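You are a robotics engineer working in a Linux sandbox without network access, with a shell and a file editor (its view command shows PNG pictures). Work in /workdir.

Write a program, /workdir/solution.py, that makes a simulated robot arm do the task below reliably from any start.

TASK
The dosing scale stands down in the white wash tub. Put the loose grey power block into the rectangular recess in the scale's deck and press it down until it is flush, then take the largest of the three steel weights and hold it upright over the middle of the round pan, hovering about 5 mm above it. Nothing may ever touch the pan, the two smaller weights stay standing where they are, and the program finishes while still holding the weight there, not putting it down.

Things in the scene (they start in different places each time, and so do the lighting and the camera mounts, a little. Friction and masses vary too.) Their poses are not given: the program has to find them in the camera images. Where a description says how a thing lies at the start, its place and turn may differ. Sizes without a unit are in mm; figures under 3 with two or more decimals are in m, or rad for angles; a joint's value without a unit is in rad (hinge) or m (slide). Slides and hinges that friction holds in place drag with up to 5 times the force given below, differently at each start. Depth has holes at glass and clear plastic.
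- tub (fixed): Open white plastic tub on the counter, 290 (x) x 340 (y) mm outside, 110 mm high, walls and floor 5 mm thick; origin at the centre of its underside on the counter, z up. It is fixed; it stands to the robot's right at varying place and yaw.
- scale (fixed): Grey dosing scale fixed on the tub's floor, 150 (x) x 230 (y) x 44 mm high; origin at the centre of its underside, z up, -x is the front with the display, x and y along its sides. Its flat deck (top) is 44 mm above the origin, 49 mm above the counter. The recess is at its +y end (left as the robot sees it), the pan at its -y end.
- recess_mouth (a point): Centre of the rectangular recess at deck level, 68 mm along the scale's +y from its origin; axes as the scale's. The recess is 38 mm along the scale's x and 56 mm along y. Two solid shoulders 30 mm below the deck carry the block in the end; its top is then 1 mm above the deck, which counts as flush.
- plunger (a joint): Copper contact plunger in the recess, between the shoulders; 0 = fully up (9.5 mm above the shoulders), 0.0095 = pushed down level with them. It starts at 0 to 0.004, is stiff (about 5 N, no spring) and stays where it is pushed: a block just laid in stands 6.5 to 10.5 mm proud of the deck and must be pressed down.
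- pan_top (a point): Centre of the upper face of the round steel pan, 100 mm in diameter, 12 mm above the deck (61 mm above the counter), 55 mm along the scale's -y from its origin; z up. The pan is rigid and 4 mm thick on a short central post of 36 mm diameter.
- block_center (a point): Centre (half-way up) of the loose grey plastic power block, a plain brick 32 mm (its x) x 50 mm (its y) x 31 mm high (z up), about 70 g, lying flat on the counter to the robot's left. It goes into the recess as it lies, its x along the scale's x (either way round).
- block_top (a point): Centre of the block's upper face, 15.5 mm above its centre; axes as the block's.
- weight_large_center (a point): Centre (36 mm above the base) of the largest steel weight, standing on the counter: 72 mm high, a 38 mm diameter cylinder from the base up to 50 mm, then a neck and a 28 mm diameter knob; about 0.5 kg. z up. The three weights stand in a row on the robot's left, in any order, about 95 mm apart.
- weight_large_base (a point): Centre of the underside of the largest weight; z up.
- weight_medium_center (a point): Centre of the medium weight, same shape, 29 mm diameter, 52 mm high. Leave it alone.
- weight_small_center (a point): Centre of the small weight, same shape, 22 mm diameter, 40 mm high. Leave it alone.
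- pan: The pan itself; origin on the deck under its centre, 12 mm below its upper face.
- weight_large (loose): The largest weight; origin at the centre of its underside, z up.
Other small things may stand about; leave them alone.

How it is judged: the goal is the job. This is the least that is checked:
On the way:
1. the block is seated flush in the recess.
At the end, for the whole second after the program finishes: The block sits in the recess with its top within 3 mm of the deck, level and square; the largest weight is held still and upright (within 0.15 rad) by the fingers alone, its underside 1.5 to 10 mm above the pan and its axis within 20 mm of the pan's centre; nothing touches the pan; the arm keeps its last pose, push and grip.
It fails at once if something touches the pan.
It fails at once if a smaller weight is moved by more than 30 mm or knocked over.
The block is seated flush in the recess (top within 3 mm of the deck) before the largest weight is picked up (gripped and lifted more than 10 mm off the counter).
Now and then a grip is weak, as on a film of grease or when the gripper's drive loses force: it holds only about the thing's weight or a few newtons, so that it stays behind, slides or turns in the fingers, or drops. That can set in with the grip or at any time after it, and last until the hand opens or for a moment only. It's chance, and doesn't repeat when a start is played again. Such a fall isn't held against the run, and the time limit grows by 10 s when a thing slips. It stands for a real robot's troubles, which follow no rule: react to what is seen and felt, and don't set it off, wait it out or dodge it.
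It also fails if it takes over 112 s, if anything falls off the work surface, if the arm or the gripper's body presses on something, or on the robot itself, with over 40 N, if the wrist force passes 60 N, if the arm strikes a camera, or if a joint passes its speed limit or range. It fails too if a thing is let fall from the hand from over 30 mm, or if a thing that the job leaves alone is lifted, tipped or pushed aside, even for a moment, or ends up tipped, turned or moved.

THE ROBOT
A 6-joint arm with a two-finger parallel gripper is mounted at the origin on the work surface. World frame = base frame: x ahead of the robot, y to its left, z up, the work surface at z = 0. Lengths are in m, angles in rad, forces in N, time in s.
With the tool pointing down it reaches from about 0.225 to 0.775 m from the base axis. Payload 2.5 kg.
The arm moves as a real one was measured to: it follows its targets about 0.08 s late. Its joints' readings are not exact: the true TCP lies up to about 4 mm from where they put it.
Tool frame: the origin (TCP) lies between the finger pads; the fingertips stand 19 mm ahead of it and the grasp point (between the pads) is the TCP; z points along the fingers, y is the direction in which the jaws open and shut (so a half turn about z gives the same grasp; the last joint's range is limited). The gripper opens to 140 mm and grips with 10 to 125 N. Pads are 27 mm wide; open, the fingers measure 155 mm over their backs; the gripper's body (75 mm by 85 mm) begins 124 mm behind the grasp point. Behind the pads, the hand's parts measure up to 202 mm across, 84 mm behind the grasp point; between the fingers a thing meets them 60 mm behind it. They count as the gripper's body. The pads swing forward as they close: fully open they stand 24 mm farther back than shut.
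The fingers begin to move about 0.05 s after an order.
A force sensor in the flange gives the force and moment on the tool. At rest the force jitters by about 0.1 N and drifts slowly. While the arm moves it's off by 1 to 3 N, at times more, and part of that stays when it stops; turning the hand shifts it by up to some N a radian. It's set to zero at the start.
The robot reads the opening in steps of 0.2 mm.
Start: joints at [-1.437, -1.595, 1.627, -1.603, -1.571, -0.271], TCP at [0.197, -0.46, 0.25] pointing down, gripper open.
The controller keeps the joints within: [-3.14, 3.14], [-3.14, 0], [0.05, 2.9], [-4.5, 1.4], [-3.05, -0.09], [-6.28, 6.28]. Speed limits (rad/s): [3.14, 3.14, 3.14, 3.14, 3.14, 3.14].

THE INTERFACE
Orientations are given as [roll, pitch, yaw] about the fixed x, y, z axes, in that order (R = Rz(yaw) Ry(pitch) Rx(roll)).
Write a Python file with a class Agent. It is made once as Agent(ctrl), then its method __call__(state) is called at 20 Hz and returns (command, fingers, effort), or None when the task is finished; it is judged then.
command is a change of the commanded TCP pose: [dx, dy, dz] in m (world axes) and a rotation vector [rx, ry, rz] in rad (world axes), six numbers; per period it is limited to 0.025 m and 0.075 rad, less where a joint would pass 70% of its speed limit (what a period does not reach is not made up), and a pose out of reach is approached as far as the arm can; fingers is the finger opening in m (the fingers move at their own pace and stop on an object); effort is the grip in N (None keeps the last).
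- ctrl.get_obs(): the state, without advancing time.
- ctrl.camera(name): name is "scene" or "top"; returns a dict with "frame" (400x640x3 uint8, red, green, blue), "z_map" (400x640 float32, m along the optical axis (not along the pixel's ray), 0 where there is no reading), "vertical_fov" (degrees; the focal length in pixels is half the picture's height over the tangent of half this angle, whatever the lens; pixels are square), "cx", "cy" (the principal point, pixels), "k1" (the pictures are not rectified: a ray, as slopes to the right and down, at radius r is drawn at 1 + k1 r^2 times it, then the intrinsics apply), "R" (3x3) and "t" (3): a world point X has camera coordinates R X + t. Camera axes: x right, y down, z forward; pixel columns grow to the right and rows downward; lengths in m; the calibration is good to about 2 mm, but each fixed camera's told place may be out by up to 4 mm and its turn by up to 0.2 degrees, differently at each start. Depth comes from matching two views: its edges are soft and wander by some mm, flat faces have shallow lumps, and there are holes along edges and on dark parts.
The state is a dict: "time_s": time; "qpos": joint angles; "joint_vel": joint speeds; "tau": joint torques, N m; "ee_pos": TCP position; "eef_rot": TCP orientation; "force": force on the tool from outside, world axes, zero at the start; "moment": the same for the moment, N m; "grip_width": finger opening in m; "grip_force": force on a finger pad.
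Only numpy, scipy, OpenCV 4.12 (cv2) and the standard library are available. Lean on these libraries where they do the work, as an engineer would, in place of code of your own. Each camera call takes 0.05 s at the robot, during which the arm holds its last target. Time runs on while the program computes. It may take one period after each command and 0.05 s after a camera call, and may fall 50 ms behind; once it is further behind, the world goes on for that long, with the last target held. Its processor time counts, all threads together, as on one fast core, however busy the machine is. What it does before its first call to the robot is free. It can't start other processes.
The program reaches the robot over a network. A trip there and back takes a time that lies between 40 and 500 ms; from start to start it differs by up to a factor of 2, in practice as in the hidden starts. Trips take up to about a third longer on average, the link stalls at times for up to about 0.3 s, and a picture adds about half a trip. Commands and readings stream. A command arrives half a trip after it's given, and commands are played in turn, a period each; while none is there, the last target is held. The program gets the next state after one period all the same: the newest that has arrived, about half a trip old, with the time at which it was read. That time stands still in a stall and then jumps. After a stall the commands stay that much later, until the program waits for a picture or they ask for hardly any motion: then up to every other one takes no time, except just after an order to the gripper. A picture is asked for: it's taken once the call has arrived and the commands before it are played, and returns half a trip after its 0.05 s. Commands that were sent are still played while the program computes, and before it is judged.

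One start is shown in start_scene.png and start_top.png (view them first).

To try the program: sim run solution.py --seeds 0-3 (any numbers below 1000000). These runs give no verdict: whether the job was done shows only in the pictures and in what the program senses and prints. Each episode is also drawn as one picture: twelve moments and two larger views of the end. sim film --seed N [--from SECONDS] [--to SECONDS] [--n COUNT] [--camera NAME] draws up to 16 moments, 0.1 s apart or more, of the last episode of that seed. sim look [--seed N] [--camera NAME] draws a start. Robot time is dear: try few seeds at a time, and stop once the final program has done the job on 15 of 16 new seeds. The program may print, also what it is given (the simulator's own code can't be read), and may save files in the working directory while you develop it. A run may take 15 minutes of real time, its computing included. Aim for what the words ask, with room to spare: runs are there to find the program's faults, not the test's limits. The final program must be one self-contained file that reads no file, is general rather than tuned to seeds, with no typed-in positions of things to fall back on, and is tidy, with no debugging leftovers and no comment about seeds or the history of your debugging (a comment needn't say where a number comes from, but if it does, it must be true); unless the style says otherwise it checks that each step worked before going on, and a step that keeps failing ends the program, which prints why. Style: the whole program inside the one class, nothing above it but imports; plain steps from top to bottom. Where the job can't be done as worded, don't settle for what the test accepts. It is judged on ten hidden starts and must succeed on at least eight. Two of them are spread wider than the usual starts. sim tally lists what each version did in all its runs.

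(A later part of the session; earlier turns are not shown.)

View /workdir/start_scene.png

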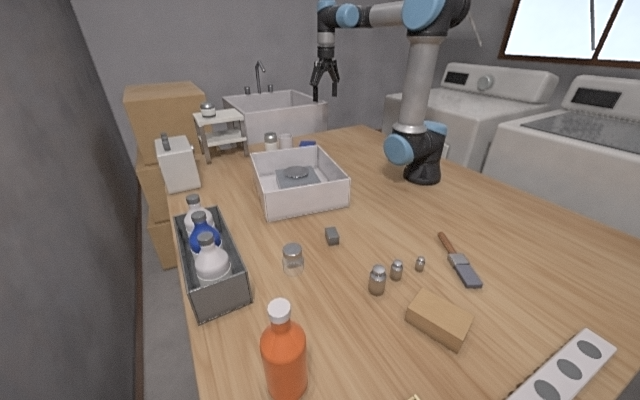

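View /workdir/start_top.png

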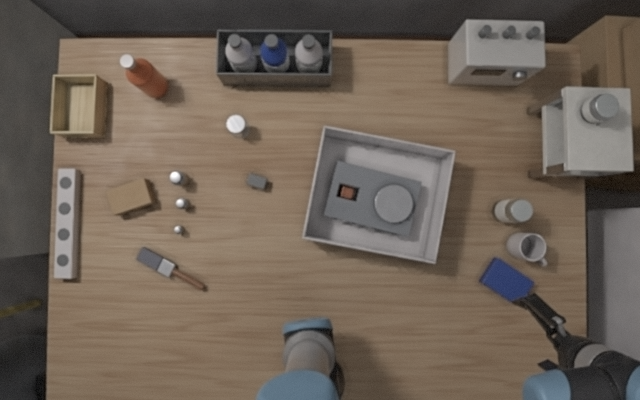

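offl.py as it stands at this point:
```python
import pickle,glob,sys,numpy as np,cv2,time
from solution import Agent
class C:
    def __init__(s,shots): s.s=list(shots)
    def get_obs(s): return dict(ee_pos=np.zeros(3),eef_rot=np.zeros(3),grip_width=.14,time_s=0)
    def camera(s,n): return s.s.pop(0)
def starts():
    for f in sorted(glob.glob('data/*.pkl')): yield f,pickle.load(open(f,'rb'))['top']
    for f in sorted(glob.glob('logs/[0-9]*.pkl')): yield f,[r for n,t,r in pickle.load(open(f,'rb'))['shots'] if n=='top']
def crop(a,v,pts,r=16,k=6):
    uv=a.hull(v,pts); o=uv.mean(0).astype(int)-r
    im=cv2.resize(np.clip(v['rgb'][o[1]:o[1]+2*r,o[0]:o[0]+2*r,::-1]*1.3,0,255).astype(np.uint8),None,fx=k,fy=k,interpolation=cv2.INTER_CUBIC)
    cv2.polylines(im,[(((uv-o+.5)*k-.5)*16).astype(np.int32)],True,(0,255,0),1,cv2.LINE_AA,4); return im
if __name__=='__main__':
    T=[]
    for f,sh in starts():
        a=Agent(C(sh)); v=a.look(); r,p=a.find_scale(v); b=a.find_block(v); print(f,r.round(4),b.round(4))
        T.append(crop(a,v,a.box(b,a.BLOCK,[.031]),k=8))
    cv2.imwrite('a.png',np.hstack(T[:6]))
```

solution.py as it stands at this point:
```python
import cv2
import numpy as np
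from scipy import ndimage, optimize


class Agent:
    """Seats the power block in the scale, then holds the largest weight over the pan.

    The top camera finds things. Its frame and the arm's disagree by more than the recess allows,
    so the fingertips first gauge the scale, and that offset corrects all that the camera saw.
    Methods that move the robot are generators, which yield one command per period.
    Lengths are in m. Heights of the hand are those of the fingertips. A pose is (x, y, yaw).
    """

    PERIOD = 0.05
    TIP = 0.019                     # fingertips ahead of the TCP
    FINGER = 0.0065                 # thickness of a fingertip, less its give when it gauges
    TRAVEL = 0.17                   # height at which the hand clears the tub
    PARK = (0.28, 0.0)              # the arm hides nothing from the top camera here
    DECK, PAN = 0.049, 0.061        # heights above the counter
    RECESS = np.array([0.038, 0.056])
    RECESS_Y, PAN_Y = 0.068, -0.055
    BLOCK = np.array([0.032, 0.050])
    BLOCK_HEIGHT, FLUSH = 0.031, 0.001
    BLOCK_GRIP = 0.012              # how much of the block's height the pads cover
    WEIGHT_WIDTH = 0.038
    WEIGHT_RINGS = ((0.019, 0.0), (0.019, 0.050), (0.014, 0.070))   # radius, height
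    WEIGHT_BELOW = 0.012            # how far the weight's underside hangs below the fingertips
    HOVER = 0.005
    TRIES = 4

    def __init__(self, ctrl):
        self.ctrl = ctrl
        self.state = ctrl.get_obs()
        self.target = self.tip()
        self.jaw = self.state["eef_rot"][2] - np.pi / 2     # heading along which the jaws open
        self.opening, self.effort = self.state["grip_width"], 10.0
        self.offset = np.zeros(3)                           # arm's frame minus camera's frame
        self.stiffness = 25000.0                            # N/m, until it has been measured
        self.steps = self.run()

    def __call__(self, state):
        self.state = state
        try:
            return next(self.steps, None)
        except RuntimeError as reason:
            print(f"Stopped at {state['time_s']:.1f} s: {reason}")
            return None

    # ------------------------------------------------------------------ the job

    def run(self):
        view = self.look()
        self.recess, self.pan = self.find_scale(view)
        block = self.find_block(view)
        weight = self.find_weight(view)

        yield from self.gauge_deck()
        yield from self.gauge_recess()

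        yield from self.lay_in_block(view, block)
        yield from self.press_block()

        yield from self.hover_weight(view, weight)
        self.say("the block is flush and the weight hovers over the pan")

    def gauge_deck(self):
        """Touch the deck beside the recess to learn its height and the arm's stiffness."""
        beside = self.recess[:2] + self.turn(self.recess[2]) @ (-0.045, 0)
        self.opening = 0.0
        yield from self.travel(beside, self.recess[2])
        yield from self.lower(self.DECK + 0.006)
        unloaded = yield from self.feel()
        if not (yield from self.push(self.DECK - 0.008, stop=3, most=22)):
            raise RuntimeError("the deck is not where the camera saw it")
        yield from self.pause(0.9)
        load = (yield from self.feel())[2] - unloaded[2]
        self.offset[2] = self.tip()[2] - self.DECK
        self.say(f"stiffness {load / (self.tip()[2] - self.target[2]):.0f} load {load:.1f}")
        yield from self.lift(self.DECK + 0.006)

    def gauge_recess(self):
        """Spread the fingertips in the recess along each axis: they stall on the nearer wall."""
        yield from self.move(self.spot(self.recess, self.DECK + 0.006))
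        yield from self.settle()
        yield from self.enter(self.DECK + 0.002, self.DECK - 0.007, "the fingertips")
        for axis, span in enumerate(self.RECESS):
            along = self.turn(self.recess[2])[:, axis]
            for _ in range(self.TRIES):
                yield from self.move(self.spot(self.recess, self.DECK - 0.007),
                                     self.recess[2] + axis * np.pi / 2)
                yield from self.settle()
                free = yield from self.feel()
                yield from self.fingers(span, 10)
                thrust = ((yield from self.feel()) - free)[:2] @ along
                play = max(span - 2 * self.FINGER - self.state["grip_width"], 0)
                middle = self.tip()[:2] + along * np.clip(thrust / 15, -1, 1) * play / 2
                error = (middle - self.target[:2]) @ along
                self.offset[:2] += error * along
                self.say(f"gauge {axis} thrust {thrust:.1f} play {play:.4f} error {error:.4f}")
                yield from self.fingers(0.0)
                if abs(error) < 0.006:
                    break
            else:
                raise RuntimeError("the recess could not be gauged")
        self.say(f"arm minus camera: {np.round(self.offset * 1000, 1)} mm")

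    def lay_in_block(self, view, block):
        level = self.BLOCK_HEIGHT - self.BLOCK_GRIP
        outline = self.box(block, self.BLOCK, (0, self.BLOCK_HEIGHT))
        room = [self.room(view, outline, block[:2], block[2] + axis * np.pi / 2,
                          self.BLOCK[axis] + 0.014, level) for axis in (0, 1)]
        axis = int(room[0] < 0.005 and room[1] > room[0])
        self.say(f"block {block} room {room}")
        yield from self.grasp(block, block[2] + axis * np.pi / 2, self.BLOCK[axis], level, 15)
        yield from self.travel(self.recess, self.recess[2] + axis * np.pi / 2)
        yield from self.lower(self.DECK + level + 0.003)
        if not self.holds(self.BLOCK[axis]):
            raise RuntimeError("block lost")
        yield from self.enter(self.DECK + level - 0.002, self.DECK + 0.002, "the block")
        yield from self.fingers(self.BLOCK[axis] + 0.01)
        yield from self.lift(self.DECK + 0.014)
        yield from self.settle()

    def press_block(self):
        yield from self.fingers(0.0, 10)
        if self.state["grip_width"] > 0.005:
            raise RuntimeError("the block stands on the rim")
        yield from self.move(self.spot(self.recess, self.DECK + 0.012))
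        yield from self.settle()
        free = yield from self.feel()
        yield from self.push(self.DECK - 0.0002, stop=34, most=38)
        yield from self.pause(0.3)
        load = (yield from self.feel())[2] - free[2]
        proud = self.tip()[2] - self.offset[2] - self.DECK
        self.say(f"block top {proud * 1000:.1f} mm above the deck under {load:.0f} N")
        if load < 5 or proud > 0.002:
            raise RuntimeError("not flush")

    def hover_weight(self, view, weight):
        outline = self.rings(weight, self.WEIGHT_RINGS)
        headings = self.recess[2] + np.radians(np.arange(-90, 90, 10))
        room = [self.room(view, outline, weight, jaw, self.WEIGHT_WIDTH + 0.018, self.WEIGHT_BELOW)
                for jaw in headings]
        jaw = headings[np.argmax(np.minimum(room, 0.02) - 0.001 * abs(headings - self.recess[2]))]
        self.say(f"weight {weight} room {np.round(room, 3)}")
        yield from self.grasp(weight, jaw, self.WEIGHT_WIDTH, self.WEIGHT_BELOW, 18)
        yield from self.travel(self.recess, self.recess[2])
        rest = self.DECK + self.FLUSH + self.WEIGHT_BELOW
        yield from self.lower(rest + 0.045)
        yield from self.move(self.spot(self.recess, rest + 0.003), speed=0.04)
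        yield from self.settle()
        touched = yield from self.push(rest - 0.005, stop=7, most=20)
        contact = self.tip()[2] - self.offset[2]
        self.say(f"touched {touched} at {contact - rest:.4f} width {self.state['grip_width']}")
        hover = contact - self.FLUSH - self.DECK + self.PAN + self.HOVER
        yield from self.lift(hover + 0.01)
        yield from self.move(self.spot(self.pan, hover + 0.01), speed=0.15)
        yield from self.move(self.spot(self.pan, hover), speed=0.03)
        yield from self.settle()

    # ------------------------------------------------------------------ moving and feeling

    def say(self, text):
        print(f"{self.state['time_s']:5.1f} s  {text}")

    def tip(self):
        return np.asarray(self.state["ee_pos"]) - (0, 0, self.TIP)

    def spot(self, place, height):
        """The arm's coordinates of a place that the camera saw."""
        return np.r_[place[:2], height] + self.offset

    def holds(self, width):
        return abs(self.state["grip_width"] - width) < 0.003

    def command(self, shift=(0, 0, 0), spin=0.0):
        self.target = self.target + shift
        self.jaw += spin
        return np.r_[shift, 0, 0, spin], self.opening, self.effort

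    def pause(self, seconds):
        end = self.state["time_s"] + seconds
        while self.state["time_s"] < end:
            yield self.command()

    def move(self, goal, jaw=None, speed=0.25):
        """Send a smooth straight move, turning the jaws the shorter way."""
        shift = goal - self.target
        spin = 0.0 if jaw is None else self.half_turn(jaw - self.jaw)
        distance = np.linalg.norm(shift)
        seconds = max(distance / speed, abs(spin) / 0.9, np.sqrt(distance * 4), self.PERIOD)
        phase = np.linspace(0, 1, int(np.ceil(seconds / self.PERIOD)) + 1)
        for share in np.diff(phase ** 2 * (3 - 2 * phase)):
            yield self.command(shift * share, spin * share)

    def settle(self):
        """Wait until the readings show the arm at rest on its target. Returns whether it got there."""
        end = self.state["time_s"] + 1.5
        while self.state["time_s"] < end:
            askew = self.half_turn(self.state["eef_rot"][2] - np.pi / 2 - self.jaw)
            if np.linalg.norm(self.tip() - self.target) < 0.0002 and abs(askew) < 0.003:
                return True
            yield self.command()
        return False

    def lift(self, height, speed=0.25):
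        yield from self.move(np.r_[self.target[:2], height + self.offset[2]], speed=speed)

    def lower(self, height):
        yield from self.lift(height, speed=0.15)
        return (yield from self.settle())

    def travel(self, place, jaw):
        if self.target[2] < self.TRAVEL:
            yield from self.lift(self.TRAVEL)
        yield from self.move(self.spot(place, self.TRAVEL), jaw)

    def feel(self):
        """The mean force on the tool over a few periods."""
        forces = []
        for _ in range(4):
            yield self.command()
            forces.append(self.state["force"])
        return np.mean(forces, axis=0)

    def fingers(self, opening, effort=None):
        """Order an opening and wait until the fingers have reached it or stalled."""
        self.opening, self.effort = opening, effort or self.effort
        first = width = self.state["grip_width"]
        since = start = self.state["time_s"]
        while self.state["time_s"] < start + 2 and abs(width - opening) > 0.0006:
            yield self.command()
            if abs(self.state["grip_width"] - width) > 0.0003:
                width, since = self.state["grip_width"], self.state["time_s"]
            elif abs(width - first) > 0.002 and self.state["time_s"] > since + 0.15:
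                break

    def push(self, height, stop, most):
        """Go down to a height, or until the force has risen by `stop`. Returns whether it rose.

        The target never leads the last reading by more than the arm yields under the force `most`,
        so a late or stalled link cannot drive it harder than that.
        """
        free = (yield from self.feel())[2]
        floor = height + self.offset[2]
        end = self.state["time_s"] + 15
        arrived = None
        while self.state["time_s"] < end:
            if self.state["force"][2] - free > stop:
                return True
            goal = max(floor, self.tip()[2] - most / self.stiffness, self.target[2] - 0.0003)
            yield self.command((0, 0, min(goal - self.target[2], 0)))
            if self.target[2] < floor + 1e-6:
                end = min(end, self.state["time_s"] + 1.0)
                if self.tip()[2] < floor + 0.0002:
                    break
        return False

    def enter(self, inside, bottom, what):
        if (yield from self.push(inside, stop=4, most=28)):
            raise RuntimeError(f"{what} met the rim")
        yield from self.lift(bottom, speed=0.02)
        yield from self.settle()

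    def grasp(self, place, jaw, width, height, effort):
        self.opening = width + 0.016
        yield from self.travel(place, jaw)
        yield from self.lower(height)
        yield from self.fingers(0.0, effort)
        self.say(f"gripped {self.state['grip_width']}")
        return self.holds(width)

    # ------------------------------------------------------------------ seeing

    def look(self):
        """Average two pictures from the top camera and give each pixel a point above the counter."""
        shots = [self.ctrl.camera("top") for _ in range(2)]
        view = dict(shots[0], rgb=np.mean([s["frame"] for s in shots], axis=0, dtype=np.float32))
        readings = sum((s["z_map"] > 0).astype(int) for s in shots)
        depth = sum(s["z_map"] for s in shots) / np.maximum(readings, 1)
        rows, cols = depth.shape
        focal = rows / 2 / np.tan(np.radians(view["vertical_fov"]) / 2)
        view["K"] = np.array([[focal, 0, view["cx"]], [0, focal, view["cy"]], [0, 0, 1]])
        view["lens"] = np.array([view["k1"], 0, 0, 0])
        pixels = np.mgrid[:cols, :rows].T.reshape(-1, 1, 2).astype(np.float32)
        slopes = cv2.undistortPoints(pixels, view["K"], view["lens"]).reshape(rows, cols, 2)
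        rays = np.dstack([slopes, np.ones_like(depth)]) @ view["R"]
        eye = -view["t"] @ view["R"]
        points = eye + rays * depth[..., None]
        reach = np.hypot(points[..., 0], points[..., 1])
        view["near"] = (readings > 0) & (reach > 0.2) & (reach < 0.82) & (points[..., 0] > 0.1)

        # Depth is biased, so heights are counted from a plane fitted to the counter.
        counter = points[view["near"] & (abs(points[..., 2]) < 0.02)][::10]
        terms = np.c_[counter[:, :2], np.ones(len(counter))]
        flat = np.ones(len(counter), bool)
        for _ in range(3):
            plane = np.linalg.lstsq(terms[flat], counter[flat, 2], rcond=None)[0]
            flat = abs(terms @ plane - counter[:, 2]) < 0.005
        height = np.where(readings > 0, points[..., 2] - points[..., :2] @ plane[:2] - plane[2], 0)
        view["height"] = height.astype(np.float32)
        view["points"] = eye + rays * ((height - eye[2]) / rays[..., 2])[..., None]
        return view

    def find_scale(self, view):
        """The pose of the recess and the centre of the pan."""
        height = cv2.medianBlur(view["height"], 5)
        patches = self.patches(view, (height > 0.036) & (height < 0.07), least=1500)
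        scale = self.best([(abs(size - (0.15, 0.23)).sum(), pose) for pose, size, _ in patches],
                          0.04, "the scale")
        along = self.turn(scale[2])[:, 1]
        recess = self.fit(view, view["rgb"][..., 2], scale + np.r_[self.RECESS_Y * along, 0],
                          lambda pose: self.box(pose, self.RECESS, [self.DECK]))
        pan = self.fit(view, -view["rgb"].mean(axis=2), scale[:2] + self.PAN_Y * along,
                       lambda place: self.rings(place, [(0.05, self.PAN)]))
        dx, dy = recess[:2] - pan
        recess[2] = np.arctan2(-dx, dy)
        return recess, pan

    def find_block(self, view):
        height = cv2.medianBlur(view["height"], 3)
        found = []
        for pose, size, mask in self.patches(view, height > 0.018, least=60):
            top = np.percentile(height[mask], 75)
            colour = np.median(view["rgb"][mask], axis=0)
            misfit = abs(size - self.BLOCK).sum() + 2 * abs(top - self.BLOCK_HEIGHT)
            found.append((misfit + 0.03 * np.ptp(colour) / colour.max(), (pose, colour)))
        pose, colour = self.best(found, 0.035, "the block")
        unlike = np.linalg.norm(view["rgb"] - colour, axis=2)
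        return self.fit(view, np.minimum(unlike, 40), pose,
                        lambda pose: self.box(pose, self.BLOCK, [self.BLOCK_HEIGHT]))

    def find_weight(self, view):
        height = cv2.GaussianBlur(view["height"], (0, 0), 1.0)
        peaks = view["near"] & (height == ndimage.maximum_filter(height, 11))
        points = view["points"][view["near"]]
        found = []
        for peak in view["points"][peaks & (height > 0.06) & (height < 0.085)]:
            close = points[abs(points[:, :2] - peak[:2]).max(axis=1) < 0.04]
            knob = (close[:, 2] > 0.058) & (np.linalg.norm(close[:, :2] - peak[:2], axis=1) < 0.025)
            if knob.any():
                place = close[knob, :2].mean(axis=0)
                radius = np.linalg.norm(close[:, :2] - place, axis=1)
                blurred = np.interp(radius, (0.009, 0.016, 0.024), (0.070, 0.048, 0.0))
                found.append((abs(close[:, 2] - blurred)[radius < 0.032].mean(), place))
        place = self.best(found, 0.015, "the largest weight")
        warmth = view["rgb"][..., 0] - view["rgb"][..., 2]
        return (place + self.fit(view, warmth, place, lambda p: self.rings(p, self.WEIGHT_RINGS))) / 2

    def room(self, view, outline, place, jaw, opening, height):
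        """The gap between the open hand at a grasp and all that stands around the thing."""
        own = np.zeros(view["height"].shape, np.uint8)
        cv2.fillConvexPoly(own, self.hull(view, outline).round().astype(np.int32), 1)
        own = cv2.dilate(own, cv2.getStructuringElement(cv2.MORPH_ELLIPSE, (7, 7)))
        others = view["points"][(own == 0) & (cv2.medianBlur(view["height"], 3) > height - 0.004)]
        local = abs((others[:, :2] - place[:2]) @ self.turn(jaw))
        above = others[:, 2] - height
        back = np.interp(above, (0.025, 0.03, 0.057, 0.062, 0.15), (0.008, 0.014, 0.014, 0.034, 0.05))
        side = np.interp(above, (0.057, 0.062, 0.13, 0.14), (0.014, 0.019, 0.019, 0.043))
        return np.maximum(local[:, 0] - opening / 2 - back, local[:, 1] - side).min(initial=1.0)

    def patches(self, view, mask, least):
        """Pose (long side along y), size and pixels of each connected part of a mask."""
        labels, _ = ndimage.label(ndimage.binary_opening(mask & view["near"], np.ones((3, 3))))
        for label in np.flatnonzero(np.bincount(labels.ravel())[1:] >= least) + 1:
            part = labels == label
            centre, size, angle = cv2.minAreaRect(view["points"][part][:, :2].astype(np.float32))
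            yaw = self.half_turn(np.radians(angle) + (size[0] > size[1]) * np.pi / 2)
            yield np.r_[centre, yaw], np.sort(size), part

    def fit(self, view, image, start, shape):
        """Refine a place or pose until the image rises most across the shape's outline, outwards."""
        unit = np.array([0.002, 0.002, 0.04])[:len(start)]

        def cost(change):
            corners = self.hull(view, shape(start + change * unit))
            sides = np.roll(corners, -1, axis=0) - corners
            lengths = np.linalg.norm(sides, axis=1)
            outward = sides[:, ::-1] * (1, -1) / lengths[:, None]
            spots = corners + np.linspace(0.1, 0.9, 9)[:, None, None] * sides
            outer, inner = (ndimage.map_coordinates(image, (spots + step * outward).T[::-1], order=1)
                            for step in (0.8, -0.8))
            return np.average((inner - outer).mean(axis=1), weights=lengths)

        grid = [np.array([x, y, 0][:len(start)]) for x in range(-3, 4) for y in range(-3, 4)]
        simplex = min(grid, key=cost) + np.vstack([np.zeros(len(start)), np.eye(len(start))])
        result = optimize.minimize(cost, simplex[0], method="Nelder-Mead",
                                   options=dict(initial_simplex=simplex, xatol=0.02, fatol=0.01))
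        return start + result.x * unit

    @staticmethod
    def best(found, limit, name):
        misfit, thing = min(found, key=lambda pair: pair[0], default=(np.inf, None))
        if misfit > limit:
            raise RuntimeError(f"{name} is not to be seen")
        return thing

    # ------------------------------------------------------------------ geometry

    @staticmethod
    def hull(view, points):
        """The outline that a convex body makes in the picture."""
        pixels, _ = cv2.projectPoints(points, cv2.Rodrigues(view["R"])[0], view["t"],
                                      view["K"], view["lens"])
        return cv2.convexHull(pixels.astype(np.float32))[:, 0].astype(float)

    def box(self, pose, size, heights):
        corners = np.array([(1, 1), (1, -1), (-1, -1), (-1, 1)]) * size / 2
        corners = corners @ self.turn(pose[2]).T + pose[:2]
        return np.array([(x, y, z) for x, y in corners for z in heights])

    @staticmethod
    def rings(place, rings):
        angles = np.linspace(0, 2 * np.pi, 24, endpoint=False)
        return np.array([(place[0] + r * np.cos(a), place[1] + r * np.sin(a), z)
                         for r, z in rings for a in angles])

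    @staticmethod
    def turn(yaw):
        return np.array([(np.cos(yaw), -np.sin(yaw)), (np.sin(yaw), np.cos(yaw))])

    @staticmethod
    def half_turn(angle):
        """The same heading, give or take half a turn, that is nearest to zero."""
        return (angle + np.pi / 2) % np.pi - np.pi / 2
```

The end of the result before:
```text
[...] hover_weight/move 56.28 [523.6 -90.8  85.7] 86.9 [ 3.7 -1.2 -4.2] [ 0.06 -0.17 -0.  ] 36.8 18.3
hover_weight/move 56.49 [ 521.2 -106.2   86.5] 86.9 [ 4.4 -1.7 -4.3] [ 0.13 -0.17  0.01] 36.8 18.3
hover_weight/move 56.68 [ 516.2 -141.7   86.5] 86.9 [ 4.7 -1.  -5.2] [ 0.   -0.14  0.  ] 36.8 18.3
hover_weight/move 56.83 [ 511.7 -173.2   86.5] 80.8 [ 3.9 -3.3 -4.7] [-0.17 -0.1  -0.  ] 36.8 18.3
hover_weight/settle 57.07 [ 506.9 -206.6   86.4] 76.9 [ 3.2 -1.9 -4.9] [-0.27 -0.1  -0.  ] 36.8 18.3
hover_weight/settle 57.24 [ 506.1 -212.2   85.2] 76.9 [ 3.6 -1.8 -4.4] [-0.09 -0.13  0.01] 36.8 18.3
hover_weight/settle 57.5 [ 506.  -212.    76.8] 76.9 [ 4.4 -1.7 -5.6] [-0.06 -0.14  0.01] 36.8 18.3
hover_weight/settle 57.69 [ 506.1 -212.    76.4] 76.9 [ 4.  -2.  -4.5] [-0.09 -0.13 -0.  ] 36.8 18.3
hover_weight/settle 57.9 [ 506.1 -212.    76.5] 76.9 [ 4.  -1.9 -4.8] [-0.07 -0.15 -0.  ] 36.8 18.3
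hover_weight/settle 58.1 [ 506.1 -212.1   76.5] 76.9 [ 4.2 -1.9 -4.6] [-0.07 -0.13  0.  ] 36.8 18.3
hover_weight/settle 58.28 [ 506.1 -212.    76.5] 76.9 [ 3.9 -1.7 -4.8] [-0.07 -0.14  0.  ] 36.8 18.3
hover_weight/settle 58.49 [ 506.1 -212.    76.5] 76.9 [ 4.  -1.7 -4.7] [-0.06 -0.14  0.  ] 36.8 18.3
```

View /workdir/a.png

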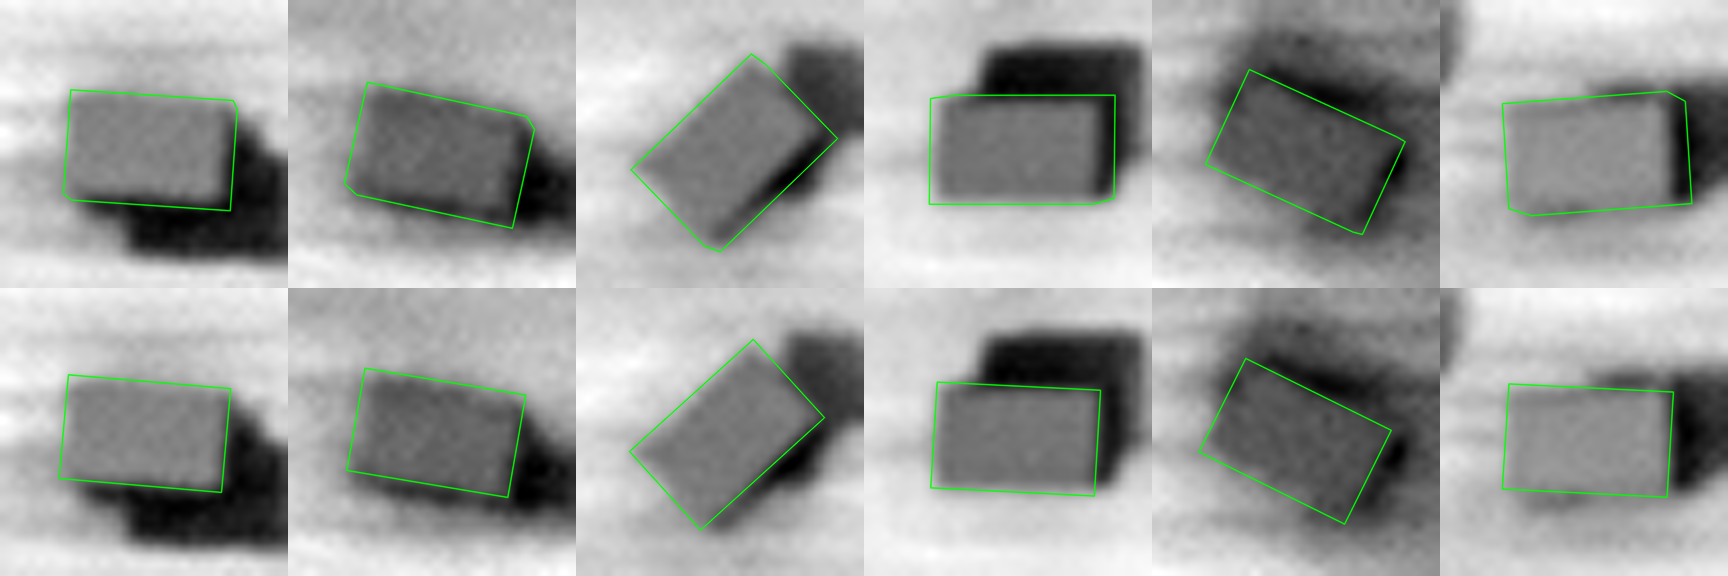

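```bash
cd /workdir; python3 - <<'E'
s=open('solution.py').read()
def between(a,b,new):
    global s
    i=s.index(a); j=s.index(b,i); s=s[:i]+new+s[j:]
between("    def run(self):","    # ------------------------------------------------------------------ seeing",'''    def run(self):
        view = self.look()
        self.recess, self.pan = self.find_scale(view)
        block = self.find_block(view)
        weight = self.find_weight(view)
        self.remember(view, block, weight)

        yield from self.gauge_deck()
        yield from self.gauge_recess()

        home = block
        for _ in range(self.TRIES):
            laid = self.is_in_recess(block) or (yield from self.lay_in_block(view, block))
            if laid and (yield from self.press_block()):
                break
            if self.state["grip_width"] > 0.025:
                yield from self.put_back_block(home)
            view = yield from self.look_again()
            block = self.find_block(view)
        else:
            raise RuntimeError("the block could not be seated")

        for _ in range(self.TRIES):
            if (yield from self.fetch_weight(view, weight)):
                if not (yield from self.gauge_weight()):
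                    weight = np.r_[self.recess[:2], self.DECK + self.FLUSH]
                    continue
                if (yield from self.hover_weight()):
                    self.say("the block is flush and the weight hovers over the pan")
                    return
            view = yield from self.look_again()
            weight = self.find_weight(view)
        raise RuntimeError("the weight could not be held")

    def gauge_deck(self):
        """Touch the deck beside the recess to learn its height and the arm's stiffness."""
        beside = self.recess[:2] + self.turn(self.recess[3]) @ (-0.045, 0)
        self.opening = 0.0
        yield from self.travel(beside, self.recess[3])
        yield from self.lower(self.DECK + 0.006)
        free = yield from self.feel()
        if not (yield from self.push(self.DECK - 0.008, stop=4, most=25)):
            raise RuntimeError("the deck is not where the camera saw it")
        yield from self.pause(0.7)
        load = (yield from self.feel())[2] - free[2]
        self.offset[2] = self.tip()[2] - self.DECK
        self.stiffness = np.clip(load / max(self.tip()[2] - self.target[2], 1e-4), 15e3, 35e3)
        self.say(f"stiffness {self.stiffness:.0f} load {load:.1f}")
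        yield from self.lift(self.DECK + 0.003)

    def gauge_recess(self):
        """Spread the fingertips in the recess along each axis: they stall on the nearer wall."""
        depth = self.DECK - 0.007
        yield from self.move(self.spot(self.recess, self.DECK + 0.003))
        yield from self.lower(self.DECK + 0.001)
        if (yield from self.push(self.DECK - 0.0015, stop=4, most=25)):
            raise RuntimeError("the recess is not where the camera saw it")
        yield from self.lift(depth, speed=0.03)
        for axis, span in enumerate(self.RECESS):
            along = self.turn(self.recess[3])[:, axis]
            for _ in range(self.TRIES):
                yield from self.move(self.spot(self.recess, depth), self.recess[3] + axis * np.pi / 2)
                yield from self.settle()
                free = yield from self.feel()
                yield from self.fingers(span)
                thrust = ((yield from self.feel()) - free)[:2] @ along
                play = max(span - 2 * self.FINGER - self.state["grip_width"], 0)
                middle = self.tip()[:2] + along * np.clip(thrust / 15, -1, 1) * play / 2
                error = (middle - self.target[:2]) @ along
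                self.offset[:2] += error * along
                self.say(f"gauge {axis} thrust {thrust:.1f} play {play:.4f} error {error:.4f}")
                yield from self.fingers(0.0)
                if play < 0.003 or abs(thrust) > 12:
                    break
            else:
                raise RuntimeError("the recess could not be gauged")
        self.say(f"arm minus camera: {np.round(self.offset * 1000, 1)} mm")

    def is_in_recess(self, block):
        return np.linalg.norm(block[:2] - self.recess[:2]) < 0.01 and block[2] < self.DECK - 0.015

    def lay_in_block(self, view, block):
        """Carry the block to the recess and let go of it well inside. Returns whether that worked."""
        outline = self.box(block, self.BLOCK, self.BLOCK_HEIGHT)
        room = [self.room(view, outline, block, block[3] + axis * np.pi / 2, span, self.BLOCK_BELOW)
                for axis, span in enumerate(self.BLOCK)]
        axis = int(room[0] < 0.005 and room[1] > room[0])
        self.say(f"block {block} room {room}")
        if room[axis] < -0.003:
            raise RuntimeError("there is no room for the fingers around the block")
        width, jaw = self.BLOCK[axis], self.recess[3] + axis * np.pi / 2
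        yield from self.grasp(block, block[3] + axis * np.pi / 2, width, self.BLOCK_BELOW)
        yield from self.travel(self.recess, jaw, holding=width - 0.004)

        # The jaws centre the block between them, so it can be off only along the pads.
        mouth = self.DECK + self.BLOCK_BELOW
        for shift in (0, 0.004, -0.004):
            if not self.holds(width):
                break
            place = self.recess[:2] + self.turn(jaw) @ (0, shift)
            if shift:
                yield from self.move(self.spot(place, mouth + 0.006))
            yield from self.lower(mouth + 0.003)
            if not (yield from self.push(mouth - 0.003, stop=4, most=30)) and self.holds(width):
                yield from self.lower(self.DECK + 0.002, speed=0.02)
                yield from self.fingers(width + 0.008)
                return True
            self.say("the block did not go in")
            yield from self.lift(mouth + 0.006)
        self.say("the block has slipped")
        return False

    def press_block(self):
        """Press with the shut fingertips. Returns whether they felt the block's top end up flush."""
        flush = self.DECK + self.FLUSH
        yield from self.lift(self.DECK + 0.014)
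        yield from self.move(self.spot(self.recess, self.DECK + 0.014), self.recess[3])
        yield from self.fingers(0.0)
        if self.state["grip_width"] > 0.005:
            self.say("the block stands too high to be in the recess")
            return False
        yield from self.lower(self.DECK + 0.012)
        free = yield from self.feel()
        goal = flush - 0.0006
        for _ in range(3):
            yield from self.push(goal, stop=36, most=48)
            load = (yield from self.feel())[2] - free[2]
            short = self.tip()[2] - self.offset[2] - flush
            if short < 0.0004 or load > 36:
                break
            goal -= short
        self.say(f"block top {(short + self.FLUSH) * 1000:.1f} mm above the deck under {load:.0f} N")
        return load > 3 and short < 0.0015

    def put_back_block(self, home):
        """Set a badly held block down where it first lay, to be gripped anew."""
        yield from self.travel(home, home[3] + (self.state["grip_width"] > 0.04) * np.pi / 2)
        yield from self.lower(self.BLOCK_BELOW + 0.015)
        yield from self.push(self.BLOCK_BELOW - 0.008, stop=3, most=40)
        yield from self.fingers(self.state["grip_width"] + 0.012)

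    def fetch_weight(self, view, weight):
        """Grip the weight where the fingers have most room and carry it over the seated block."""
        if np.linalg.norm(weight[:2] - self.target[:2] + self.offset[:2]) < 0.001:
            yield from self.fingers(self.WEIGHT_WIDTH + self.SPARE)
            yield from self.lower(weight[2] + self.WEIGHT_BELOW)
            yield from self.fingers(0.0)
            yield from self.lift(weight[2] + self.WEIGHT_BELOW + 0.01)
            return self.holds(self.WEIGHT_WIDTH)
        outline = self.rings(weight, self.WEIGHT_RINGS)
        turns = np.radians(np.arange(-90, 90, 10))
        room = [self.room(view, outline, weight, self.recess[3] + turn, self.WEIGHT_WIDTH,
                          self.WEIGHT_BELOW) for turn in turns]
        choice = np.argmax(np.minimum(room, 0.025) - 0.001 * abs(turns))
        self.say(f"weight {weight} room {room[choice]:.3f}")
        if room[choice] < -0.003:
            raise RuntimeError("there is no room for the fingers around the weight")
        yield from self.grasp(weight, self.recess[3] + turns[choice], self.WEIGHT_WIDTH,
                              self.WEIGHT_BELOW)
        yield from self.travel(self.recess, self.recess[3], holding=0.02)
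        return self.state["grip_width"] > 0.02

    def gauge_weight(self):
        """Touch the block with the weight. Returns whether the weight still hangs as it was gripped."""
        rest = self.DECK + self.FLUSH + self.WEIGHT_BELOW
        yield from self.lower(min(rest + 0.045, self.target[2] - self.offset[2]))
        self.hanging = (yield from self.feel())[2]
        yield from self.lower(rest + 0.003, speed=0.04)
        if (yield from self.feel())[2] - self.hanging > 3:
            self.say("the weight has slid")
            return False
        touched = yield from self.push(rest - 0.005, stop=7, most=22)
        self.underside = self.tip()[2] - self.offset[2] - self.DECK - self.FLUSH
        self.say(f"touched {touched} at {self.underside - self.WEIGHT_BELOW:.4f} width {self.state['grip_width']}")
        return touched

    def hover_weight(self):
        hover = self.PAN + self.HOVER + self.underside
        yield from self.lift(hover + 0.01)
        yield from self.move(self.spot(self.pan, hover + 0.01), speed=0.15)
        yield from self.lower(hover + 0.0004, speed=0.03)
        change = (yield from self.feel())[2] - self.hanging
        self.say(f"change {change:.1f}")
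        if abs(change) < 2 and self.holds(self.WEIGHT_WIDTH):
            return True
        yield from self.fingers(self.WEIGHT_WIDTH + self.SPARE)
        return False

    # ------------------------------------------------------------------ moving and feeling

    def say(self, text):
        print(f"{self.state['time_s']:5.1f} s  {text}")

    def tip(self):
        return np.asarray(self.state["ee_pos"]) - (0, 0, self.TIP)

    def spot(self, place, height):
        """The arm's coordinates of a place that the camera saw."""
        return np.r_[place[:2], height] + self.offset

    def holds(self, width):
        return abs(self.state["grip_width"] - width) < 0.004

    def command(self, shift=(0, 0, 0), spin=0.0):
        self.target = self.target + shift
        self.jaw += spin
        return np.r_[shift, 0, 0, spin], self.opening, self.effort

    def pause(self, seconds):
        end = self.state["time_s"] + seconds
        while self.state["time_s"] < end:
            yield self.command()

    def move(self, goal, jaw=None, speed=0.25):
        """Send a smooth straight move, turning the jaws the shorter way."""
        shift = goal - self.target
        spin = 0.0 if jaw is None else self.half_turn(jaw - self.jaw)
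        distance = np.linalg.norm(shift)
        seconds = max(distance / speed, abs(spin) / 0.9, np.sqrt(distance * 4), self.PERIOD)
        phase = np.linspace(0, 1, int(np.ceil(seconds / self.PERIOD)) + 1)
        for share in np.diff(phase ** 2 * (3 - 2 * phase)):
            yield self.command(shift * share, spin * share)

    def settle(self):
        """Wait until the readings show the arm at rest on its target, or it is plainly held up."""
        end = self.state["time_s"] + 1.5
        while self.state["time_s"] < end:
            askew = self.half_turn(self.state["eef_rot"][2] - np.pi / 2 - self.jaw)
            if (np.linalg.norm(self.tip() - self.target) < 0.0008 and abs(askew) < 0.005
                    and np.abs(self.state["joint_vel"]).max() < 0.015):
                return
            yield self.command()
        if np.linalg.norm(self.tip() - self.target) > 0.005:
            raise RuntimeError("the arm does not reach its target")

    def lift(self, height, speed=0.25):
        yield from self.move(np.r_[self.target[:2], height + self.offset[2]], speed=speed)

    def lower(self, height, speed=0.15):
        yield from self.lift(height, speed)
        yield from self.settle()

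    def travel(self, place, jaw, holding=0.0):
        """Rise and cross to a place, unless the fingers shut past `holding` on the way up."""
        if self.target[2] < self.TRAVEL:
            yield from self.lift(self.TRAVEL)
        if self.state["grip_width"] >= holding:
            yield from self.move(self.spot(place, self.TRAVEL), jaw)

    def feel(self):
        """The mean force on the tool over a few periods."""
        forces = []
        for _ in range(4):
            yield self.command()
            forces.append(self.state["force"])
        return np.mean(forces, axis=0)

    def fingers(self, opening):
        """Order an opening and wait until the fingers have reached it or stalled."""
        self.opening = opening
        first = width = self.state["grip_width"]
        since = start = self.state["time_s"]
        while self.state["time_s"] < start + 2 and abs(width - opening) > 0.0006:
            yield self.command()
            if abs(self.state["grip_width"] - width) > 0.0003:
                width, since = self.state["grip_width"], self.state["time_s"]
            elif abs(width - first) > 0.002 and self.state["time_s"] > since + 0.15:
                break

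    def push(self, height, stop, most):
        """Go down to a height, or until the force has risen by `stop`. Returns whether it rose.

        The target never leads the last reading by more than the arm yields under the force `most`,
        so a late or stalled link cannot drive it harder than that.
        """
        free = (yield from self.feel())[2]
        floor = height + self.offset[2]
        end = self.state["time_s"] + 15
        while self.state["time_s"] < end and self.tip()[2] > floor + 0.0002:
            if self.state["force"][2] - free > stop:
                return True
            goal = max(floor, self.tip()[2] - most / self.stiffness, self.target[2] - 0.0004)
            yield self.command((0, 0, min(goal - self.target[2], 0)))
            if self.target[2] < floor + 1e-6:
                end = min(end, self.state["time_s"] + 1.0)
        return False

    def grasp(self, thing, jaw, width, height):
        self.opening = width + self.SPARE
        yield from self.travel(thing, jaw)
        yield from self.lower(thing[2] + height)
        self.effort = 15.0
        yield from self.fingers(0.0)
        self.say(f"gripped {self.state['grip_width']}")

    def look_again(self):
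        yield from self.travel(self.PARK, None)
        yield from self.settle()
        return self.look()

''')
between("    def find_scale(self, view):","    def patches(",'''    def remember(self, view, block, weight):
        """Keep the heights of all that stays put, so that a fallen thing stands out in later looks."""
        self.fixed = cv2.medianBlur(view["height"], 3)
        self.fixed[self.pixels(view, self.box(block, self.BLOCK, self.BLOCK_HEIGHT))] = 0
        self.fixed[self.pixels(view, self.rings(weight, self.WEIGHT_RINGS))] = 0

    def find_scale(self, view):
        """The pose of the recess and the centre of the pan."""
        height = cv2.medianBlur(view["height"], 5)
        patches = self.patches(view, (height > 0.036) & (height < 0.07), least=1500)
        centre, yaw = self.best([(abs(size - self.SCALE).sum(), (centre, yaw))
                                 for centre, yaw, size, _ in patches], 0.05, "the scale")
        along = self.turn(yaw)[:, 1]
        recess = self.fit(view, view["rgb"][..., 2],
                          np.r_[centre + self.RECESS_Y * along, self.DECK, yaw],
                          lambda pose: self.box(pose, self.RECESS, 0))
        pan = self.fit(view, -view["rgb"].mean(axis=2), np.r_[centre + self.PAN_Y * along, self.PAN],
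                       lambda place: self.rings(place, [(0.05, 0)]))
        apart = self.RECESS_Y - self.PAN_Y
        line = recess[:2] - pan[:2]
        if abs(np.linalg.norm(line) - apart) < 0.003:
            yaw = np.arctan2(-line[0], line[1])
        return np.r_[recess[:3], yaw], recess[:2] - apart * self.turn(yaw)[:, 1]

    def find_block(self, view):
        """The pose of the block's underside."""
        height = cv2.medianBlur(view["height"], 3)
        raised = height - self.fixed
        found = []
        for centre, yaw, size, part in self.patches(view, raised > 0.018, least=60):
            colour = np.median(view["rgb"][part], axis=0)
            misfit = (abs(size - self.BLOCK).sum() + 0.03 * np.ptp(colour) / colour.max()
                      + abs(np.percentile(raised[part], 75) - self.BLOCK_HEIGHT))
            base = np.percentile(height[part], 75) - self.BLOCK_HEIGHT
            found.append((misfit, np.r_[centre, base if base > 0.004 else 0, yaw]))
        return self.fit(view, view["warmth"], self.best(found, 0.04, "the block"),
                        lambda pose: self.box(pose, self.BLOCK, self.BLOCK_HEIGHT))

    def find_weight(self, view):
        """The centre of the largest weight's underside."""
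        height = cv2.GaussianBlur(view["height"], (0, 0), 1.0)
        raised = height - self.fixed
        peaks = (height == ndimage.maximum_filter(height, 7)) & (raised > 0.058) & (raised < 0.09)
        points = view["points"][view["near"]]
        levels = np.array([0, self.DECK, self.PAN] if np.any(self.fixed) else [0])
        found = []
        for peak in view["points"][peaks & view["near"]]:
            base = levels[np.argmin(abs(peak[2] - 0.07 - levels))]
            close = points[abs(points[:, :2] - peak[:2]).max(axis=1) < 0.04] - (0, 0, base)
            knob = (close[:, 2] > 0.058) & (np.linalg.norm(close[:, :2] - peak[:2], axis=1) < 0.025)
            if knob.any():
                centre = close[knob, :2].mean(axis=0)
                radius = np.linalg.norm(close[:, :2] - centre, axis=1)
                blurred = np.interp(radius, (0.009, 0.016, 0.024), (0.070, 0.048, 0.0))
                misfit = abs(np.maximum(close[:, 2], 0) - blurred)[radius < 0.032].mean()
                found.append((misfit, np.r_[centre, base]))
        self.say(f"{sorted(round(f[0], 4) for f in found)[:3]}")
        place = self.best(found, 0.016, "the largest weight, standing,")
        fitted = self.fit(view, view["warmth"], place, lambda p: self.rings(p, self.WEIGHT_RINGS))
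        return (place + fitted) / 2

    def room(self, view, outline, thing, jaw, width, height):
        """The gap between the open hand at a grasp and all that stands around the thing."""
        tips = thing[2] + height
        tall = cv2.medianBlur(view["height"], 3) > tips - 0.004
        others = view["points"][tall & ~self.pixels(view, outline)]
        local = abs((others[:, :2] - thing[:2]) @ self.turn(jaw))
        above = others[:, 2] - tips
        back = np.interp(above, (0.025, 0.03, 0.057, 0.062, 0.15), (0.008, 0.014, 0.014, 0.034, 0.05))
        side = np.interp(above, (0.057, 0.062, 0.13, 0.14), (0.014, 0.019, 0.019, 0.043))
        gaps = np.maximum(local[:, 0] - (width + self.SPARE) / 2 - back, local[:, 1] - side)
        return gaps.min(initial=1.0)

''')
between("    def patches(","    @staticmethod\n    def best",'''    def patches(self, view, mask, least):
        """Centre, yaw (long side along y), size and pixels of each connected part of a mask."""
        labels, _ = ndimage.label(ndimage.binary_opening(mask & view["near"], np.ones((3, 3))))
        for label in np.flatnonzero(np.bincount(labels.ravel())[1:] >= least) + 1:
            part = labels == label
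            centre, size, angle = cv2.minAreaRect(view["points"][part][:, :2].astype(np.float32))
            yaw = self.half_turn(np.radians(angle) + (size[0] > size[1]) * np.pi / 2)
            yield np.array(centre), yaw, np.sort(size), part

    def fit(self, view, image, start, shape):
        """Slide and turn a shape until the image rises most across its outline, outwards.

        Where the image shows no such edge, the start is kept.
        """
        units = np.diag([0.002, 0.002, 0, 0.04][:len(start)])
        units = units[units.any(axis=1)]

        def cost(change):
            corners = self.hull(view, shape(start + change @ units))
            sides = np.roll(corners, -1, axis=0) - corners
            lengths = np.linalg.norm(sides, axis=1)
            outward = sides[:, ::-1] * (1, -1) / lengths[:, None]
            spots = corners + np.linspace(0.1, 0.9, 9)[:, None, None] * sides
            outer, inner = (ndimage.map_coordinates(image, (spots + step * outward).T[::-1], order=1)
                            for step in (0.8, -0.8))
            return np.average((inner - outer).mean(axis=1), weights=lengths)

        count = len(units)
        grid = [np.array([x, y, 0][:count]) for x in range(-3, 4) for y in range(-3, 4)]
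        simplex = min(grid, key=cost) + np.vstack([np.zeros(count), np.eye(count)])
        result = optimize.minimize(cost, simplex[0], method="Nelder-Mead",
                                   options=dict(initial_simplex=simplex, xatol=0.02, fatol=0.01))
        return start + result.x @ units if result.fun < -4 else start

''')
between("    def box(self","    @staticmethod\n    def turn",'''    def pixels(self, view, points):
        """The mask of a convex body in the picture, widened by the blur of the depth."""
        mask = np.zeros(view["height"].shape, np.uint8)
        cv2.fillConvexPoly(mask, self.hull(view, points).round().astype(np.int32), 1)
        return cv2.dilate(mask, cv2.getStructuringElement(cv2.MORPH_ELLIPSE, (7, 7))) > 0

    def box(self, pose, size, height):
        corners = np.array([(1, 1), (1, -1), (-1, -1), (-1, 1)]) * size / 2 @ self.turn(pose[3]).T
        return pose[:3] + np.array([(x, y, z) for x, y in corners for z in {0, height}])

    @staticmethod
    def rings(place, rings):
        angles = np.linspace(0, 2 * np.pi, 24, endpoint=False)
        return place + np.array([(r * np.cos(a), r * np.sin(a), z) for r, z in rings for a in angles])

''')
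s=s.replace('''    BLOCK_GRIP = 0.012              # how much of the block's height the pads cover
''','''    BLOCK_BELOW = 0.019             # how far the block's underside hangs below the fingertips
''').replace('''    RECESS = np''','''    SCALE = np.array([0.150, 0.230])
    RECESS = np''').replace('''    TRAVEL = 0.17 ''','''    SPARE = 0.016                   # how much wider than a thing the jaws open
    TRAVEL = 0.17 ''').replace("        self.steps = self.run()","        self.fixed = 0.0\n        self.steps = self.run()").replace('''        readings = sum(''','''        view["warmth"] = view["rgb"][..., 0] - view["rgb"][..., 2]    # high on wood, low on grey
        readings = sum(''')
open('solution.py','w').write(s)
E
cat > offl2.py <<'E'
from offl import *
for f,sh in starts():
    t=time.time();a=Agent(C(sh)); v=a.look(); r,p=a.find_scale(v); b=a.find_block(v); w=a.find_weight(v); print(f,r.round(4),b.round(4),w.round(4),round(time.time()-t,2))
E
python3 offl2.py &&  cat solution.py wrap.txt > dev.py && sim run dev.py --seeds 2-7
```

```text
  0.0 s  [np.float64(0.0101), np.float64(0.0183), np.float64(0.0186)]
data/1799216124154.pkl [ 0.5664 -0.1888  0.049  -0.0474] [ 0.5391  0.1077  0.     -0.0268] [0.3877 0.343  0.    ] 0.84
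  0.0 s  [np.float64(0.0086), np.float64(0.0178), np.float64(0.0182)]
data/1799216124289.pkl [ 0.6174 -0.1295  0.049  -0.2769] [ 0.5809  0.1749  0.     -0.179 ] [0.4463 0.2411 0.    ] 0.84
  0.0 s  [np.float64(0.0086), np.float64(0.0155), np.float64(0.0178)]
data/1799216125527.pkl [ 0.5301 -0.0878  0.049  -0.1415] [0.5358 0.1986 0.     0.7712] [0.4824 0.4205 0.    ] 0.78
  0.0 s  [np.float64(0.0082), np.float64(0.0159), np.float64(0.0177)]
data/1799216125698.pkl [0.544  0.0438 0.049  0.1626] [ 0.3742  0.3087  0.     -0.0114] [0.5765 0.3786 0.    ] 0.96
  0.0 s  [np.float64(0.0074), np.float64(0.0166), np.float64(0.0187)]
data/1799216142739.pkl [ 0.668  -0.2067  0.049  -0.2567] [ 0.4766  0.1469  0.     -0.4314] [0.4242 0.4343 0.    ] 0.84
  0.0 s  [np.float64(0.0079), np.float64(0.0175), np.float64(0.0176)]
data/1799216145806.pkl [ 0.5849 -0.1084  0.049  -0.208 ] [0.5376 0.2889 0.     0.0753] [0.6082 0.2473 0.    ] 0.81
  0.0 s  [np.float64(0.009), np.float64(0.0163), np.float64(0.0175)]
logs/16947817.pkl [ 0.53   -0.0878  0.049  -0.1414] [0.5359 0.1982 0.     0.7992] [0.4822 0.4211 0.    ] 0.78
  0.0 s  [np.float64(0.0075), np.float64(0.0174), np.float64(0.0174)]
logs/16954648.pkl [0.544  0.0437 0.049  0.1624] [ 0.3741  0.308   0.     -0.0227] [0.5761 0.3788 0.    ] 0.84
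seed 2: ran (51.83 s, 0.32 s of it while the program computed)
  peaks (forces smoothed over 0.04 s; joint_speed as a share of its limit): {'wrist_N': 23.35, 'joint_speed': 0.56}
  printed:
      0.0 s  [np.float64(0.0073), np.float64(0.0167), np.float64(0.0176)]
      9.3 s  stiffness 15843 load 13.8
     13.5 s  gauge 0 thrust -19.7 play 0.0114 error -0.0073
     17.8 s  gauge 1 thrust -18.6 play 0.0034 error -0.0046
     18.5 s  arm minus camera: [-8.3 -2.4 -0.8] mm
     18.5 s  block [ 0.5808244   0.17476996  0.         -0.15856813] room [np.float64(0.059394620123330674), np.float64(0.08339462012333068)]
     23.3 s  gripped 0.03105
     35.6 s  block top 1.2 mm above the deck under 9 N
     35.6 s  weight [0.44578045 0.24090402 0.        ] room 0.040
     40.4 s  gripped 0.03726
     47.1 s  touched True at 0.0007 width 0.03726
     49.3 s  change -0.2
     49.3 s  the block is flush and the weight hovers over the pan
    logs/17300857.pkl
seed 3: ran (48.68 s, 0.2 s of it while the program computed)
  peaks (forces smoothed over 0.04 s; joint_speed as a share of its limit): {'wrist_N': 23.99, 'joint_speed': 0.56}
  printed:
      0.0 s  [np.float64(0.0104), np.float64(0.0193), np.float64(0.0195)]
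      8.0 s  stiffness 19277 load 15.8
     11.9 s  gauge 0 thrust -20.2 play 0.0036 error -0.0035
     15.7 s  gauge 1 thrust 7.2 play 0.0011 error 0.0013
     16.3 s  arm minus camera: [-3.5  1.5 -0.9] mm
     16.3 s  block [ 0.53920944  0.10754236  0.         -0.01452439] room [np.float64(0.10186509646409724), np.float64(0.1221043372671366)]
     20.8 s  gripped 0.03128
     32.2 s  block top 1.2 mm above the deck under 10 N
     32.2 s  weight [0.38806068 0.34274356 0.        ] room 0.044
     37.3 s  gripped 0.03726
     44.3 s  touched True at 0.0004 width 0.03726
     46.4 s  change 0.0
     46.4 s  the block is flush and the weight hovers over the pan
    logs/17304320.pkl
seed 4: ran (55.68 s, 0.25 s of it while the program computed)
  peaks (forces smoothed over 0.04 s; joint_speed as a share of its limit): {'wrist_N': 13.94, 'joint_speed': 0.42}
  printed:
      0.0 s  [np.float64(0.0084), np.float64(0.0161), np.float64(0.0189)]
      9.5 s  stiffness 15000 load 11.5
     13.6 s  gauge 0 thrust 11.4 play 0.0015 error 0.0016
     17.8 s  gauge 1 thrust -1.1 play 0.0011 error -0.0003
     18.4 s  arm minus camera: [ 1.5 -0.7 -0.6] mm
     18.4 s  block [ 0.47661823  0.14706137  0.         -0.4232401 ] room [np.float64(0.11507239806462925), np.float64(0.1262172665677472)]
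     23.1 s  gripped 0.03105
     37.2 s  block top 1.1 mm above the deck under 12 N
     37.2 s  weight [0.42418921 0.4344048  0.        ] room 0.027
     43.0 s  gripped 0.03726
     50.9 s  touched True at 0.0004 width 0.03726
     53.1 s  change 0.5
     53.1 s  the block is flush and the weight hovers over the pan
    logs/17314334.pkl
seed 5: ran (52.27 s, 0.32 s of it while the program computed)
  peaks (forces smoothed over 0.04 s; joint_speed as a share of its limit): {'wrist_N': 18.29, 'joint_speed': 0.59}
  printed:
      0.0 s  [np.float64(0.0066), np.float64(0.0161), np.float64(0.0165)]
      9.6 s  stiffness 18692 load 16.2
     13.8 s  gauge 0 thrust -13.2 play 0.0013 error -0.0017
     17.8 s  gauge 1 thrust -14.3 play 0.0016 error -0.0029
     18.5 s  arm minus camera: [-2.2 -2.5 -0.9] mm
     18.5 s  block [0.53785575 0.28886962 0.         0.06549588] room [np.float64(0.021136786365968115), np.float64(0.027419861988196466)]
     23.0 s  gripped 0.03105
     36.2 s  block top 1.2 mm above the deck under 10 N
     36.2 s  weight [0.60874117 0.24773025 0.        ] room 0.031
     40.9 s  gripped 0.03726
     47.5 s  touched True at -0.0000 width 0.03726
     49.8 s  change -0.3
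     49.8 s  the block is flush and the weight hovers over the pan
    logs/17307211.pkl
seed 6: ran (51.08 s, 0.31 s of it while the program computed)
  peaks (forces smoothed over 0.04 s; joint_speed as a share of its limit): {'wrist_N': 18.79, 'joint_speed': 0.42}
  printed:
      0.0 s  [np.float64(0.0102), np.float64(0.0168), np.float64(0.0172)]
      8.8 s  stiffness 20225 load 17.2
     12.8 s  gauge 0 thrust -10.6 play 0.0011 error -0.0013
     17.0 s  gauge 1 thrust 0.9 play 0.0011 error 0.0002
     17.7 s  arm minus camera: [-1.3  0.3 -1. ] mm
     17.7 s  block [ 0.38398115  0.25745453  0.         -0.54793414] room [np.float64(0.07123629884351936), np.float64(0.08768554135078055)]
     22.4 s  gripped 0.03105
     35.1 s  block top 1.2 mm above the deck under 11 N
     35.1 s  weight [0.53344424 0.2674699  0.        ] room 0.039
     39.7 s  gripped 0.03749
     46.4 s  touched True at 0.0002 width 0.03749
     48.7 s  change -0.1
     48.7 s  the block is flush and the weight hovers over the pan
    logs/17376465.pkl
seed 7: ran (62.76 s, 0.46 s of it while the program computed)
  peaks (forces smoothed over 0.04 s; joint_speed as a share of its limit): {'wrist_N': 26.33, 'joint_speed': 0.42}
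  printed:
      0.0 s  [np.float64(0.0117), np.float64(0.0171), np.float64(0.0176)]
      9.3 s  stiffness 31033 load 24.1
     13.9 s  gauge 0 thrust -16.7 play 0.0013 error -0.0020
     17.8 s  gauge 1 thrust 0.6 play 0.0011 error 0.0001
     18.5 s  arm minus camera: [-2.   0.2 -1.4] mm
     18.5 s  block [ 0.39985869  0.21056873  0.         -0.24539781] room [np.float64(0.08591397790249528), np.float64(0.08533820499425457)]
     22.9 s  gripped 0.03105
     37.2 s  block top 1.1 mm above the deck under 14 N
     37.2 s  weight [0.50545667 0.41665163 0.        ] room 0.034
     41.9 s  gripped 0.03749
     45.3 s  [np.float64(0.0117), np.float64(0.326)]
     45.3 s  weight [0.50217166 0.41698474 0.        ] room 0.033
     50.6 s  gripped 0.03703
     58.0 s  touched True at -0.0003 width 0.03703
     60.2 s  change 0.4
     60.2 s  the block is flush and the weight hovers over the pan
    logs/17423268.pkl
seed 2 drawn, picture: /workdir/pics/film_16_2.png
seed 3 drawn, picture: /workdir/pics/film_16_3.png
seed 4 drawn, picture: /workdir/pics/film_16_4.png
seed 5 drawn, picture: /workdir/pics/film_16_5.png
seed 6 drawn, picture: /workdir/pics/film_16_6.png
seed 7 drawn, picture: /workdir/pics/film_16_7.png
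6 run
```

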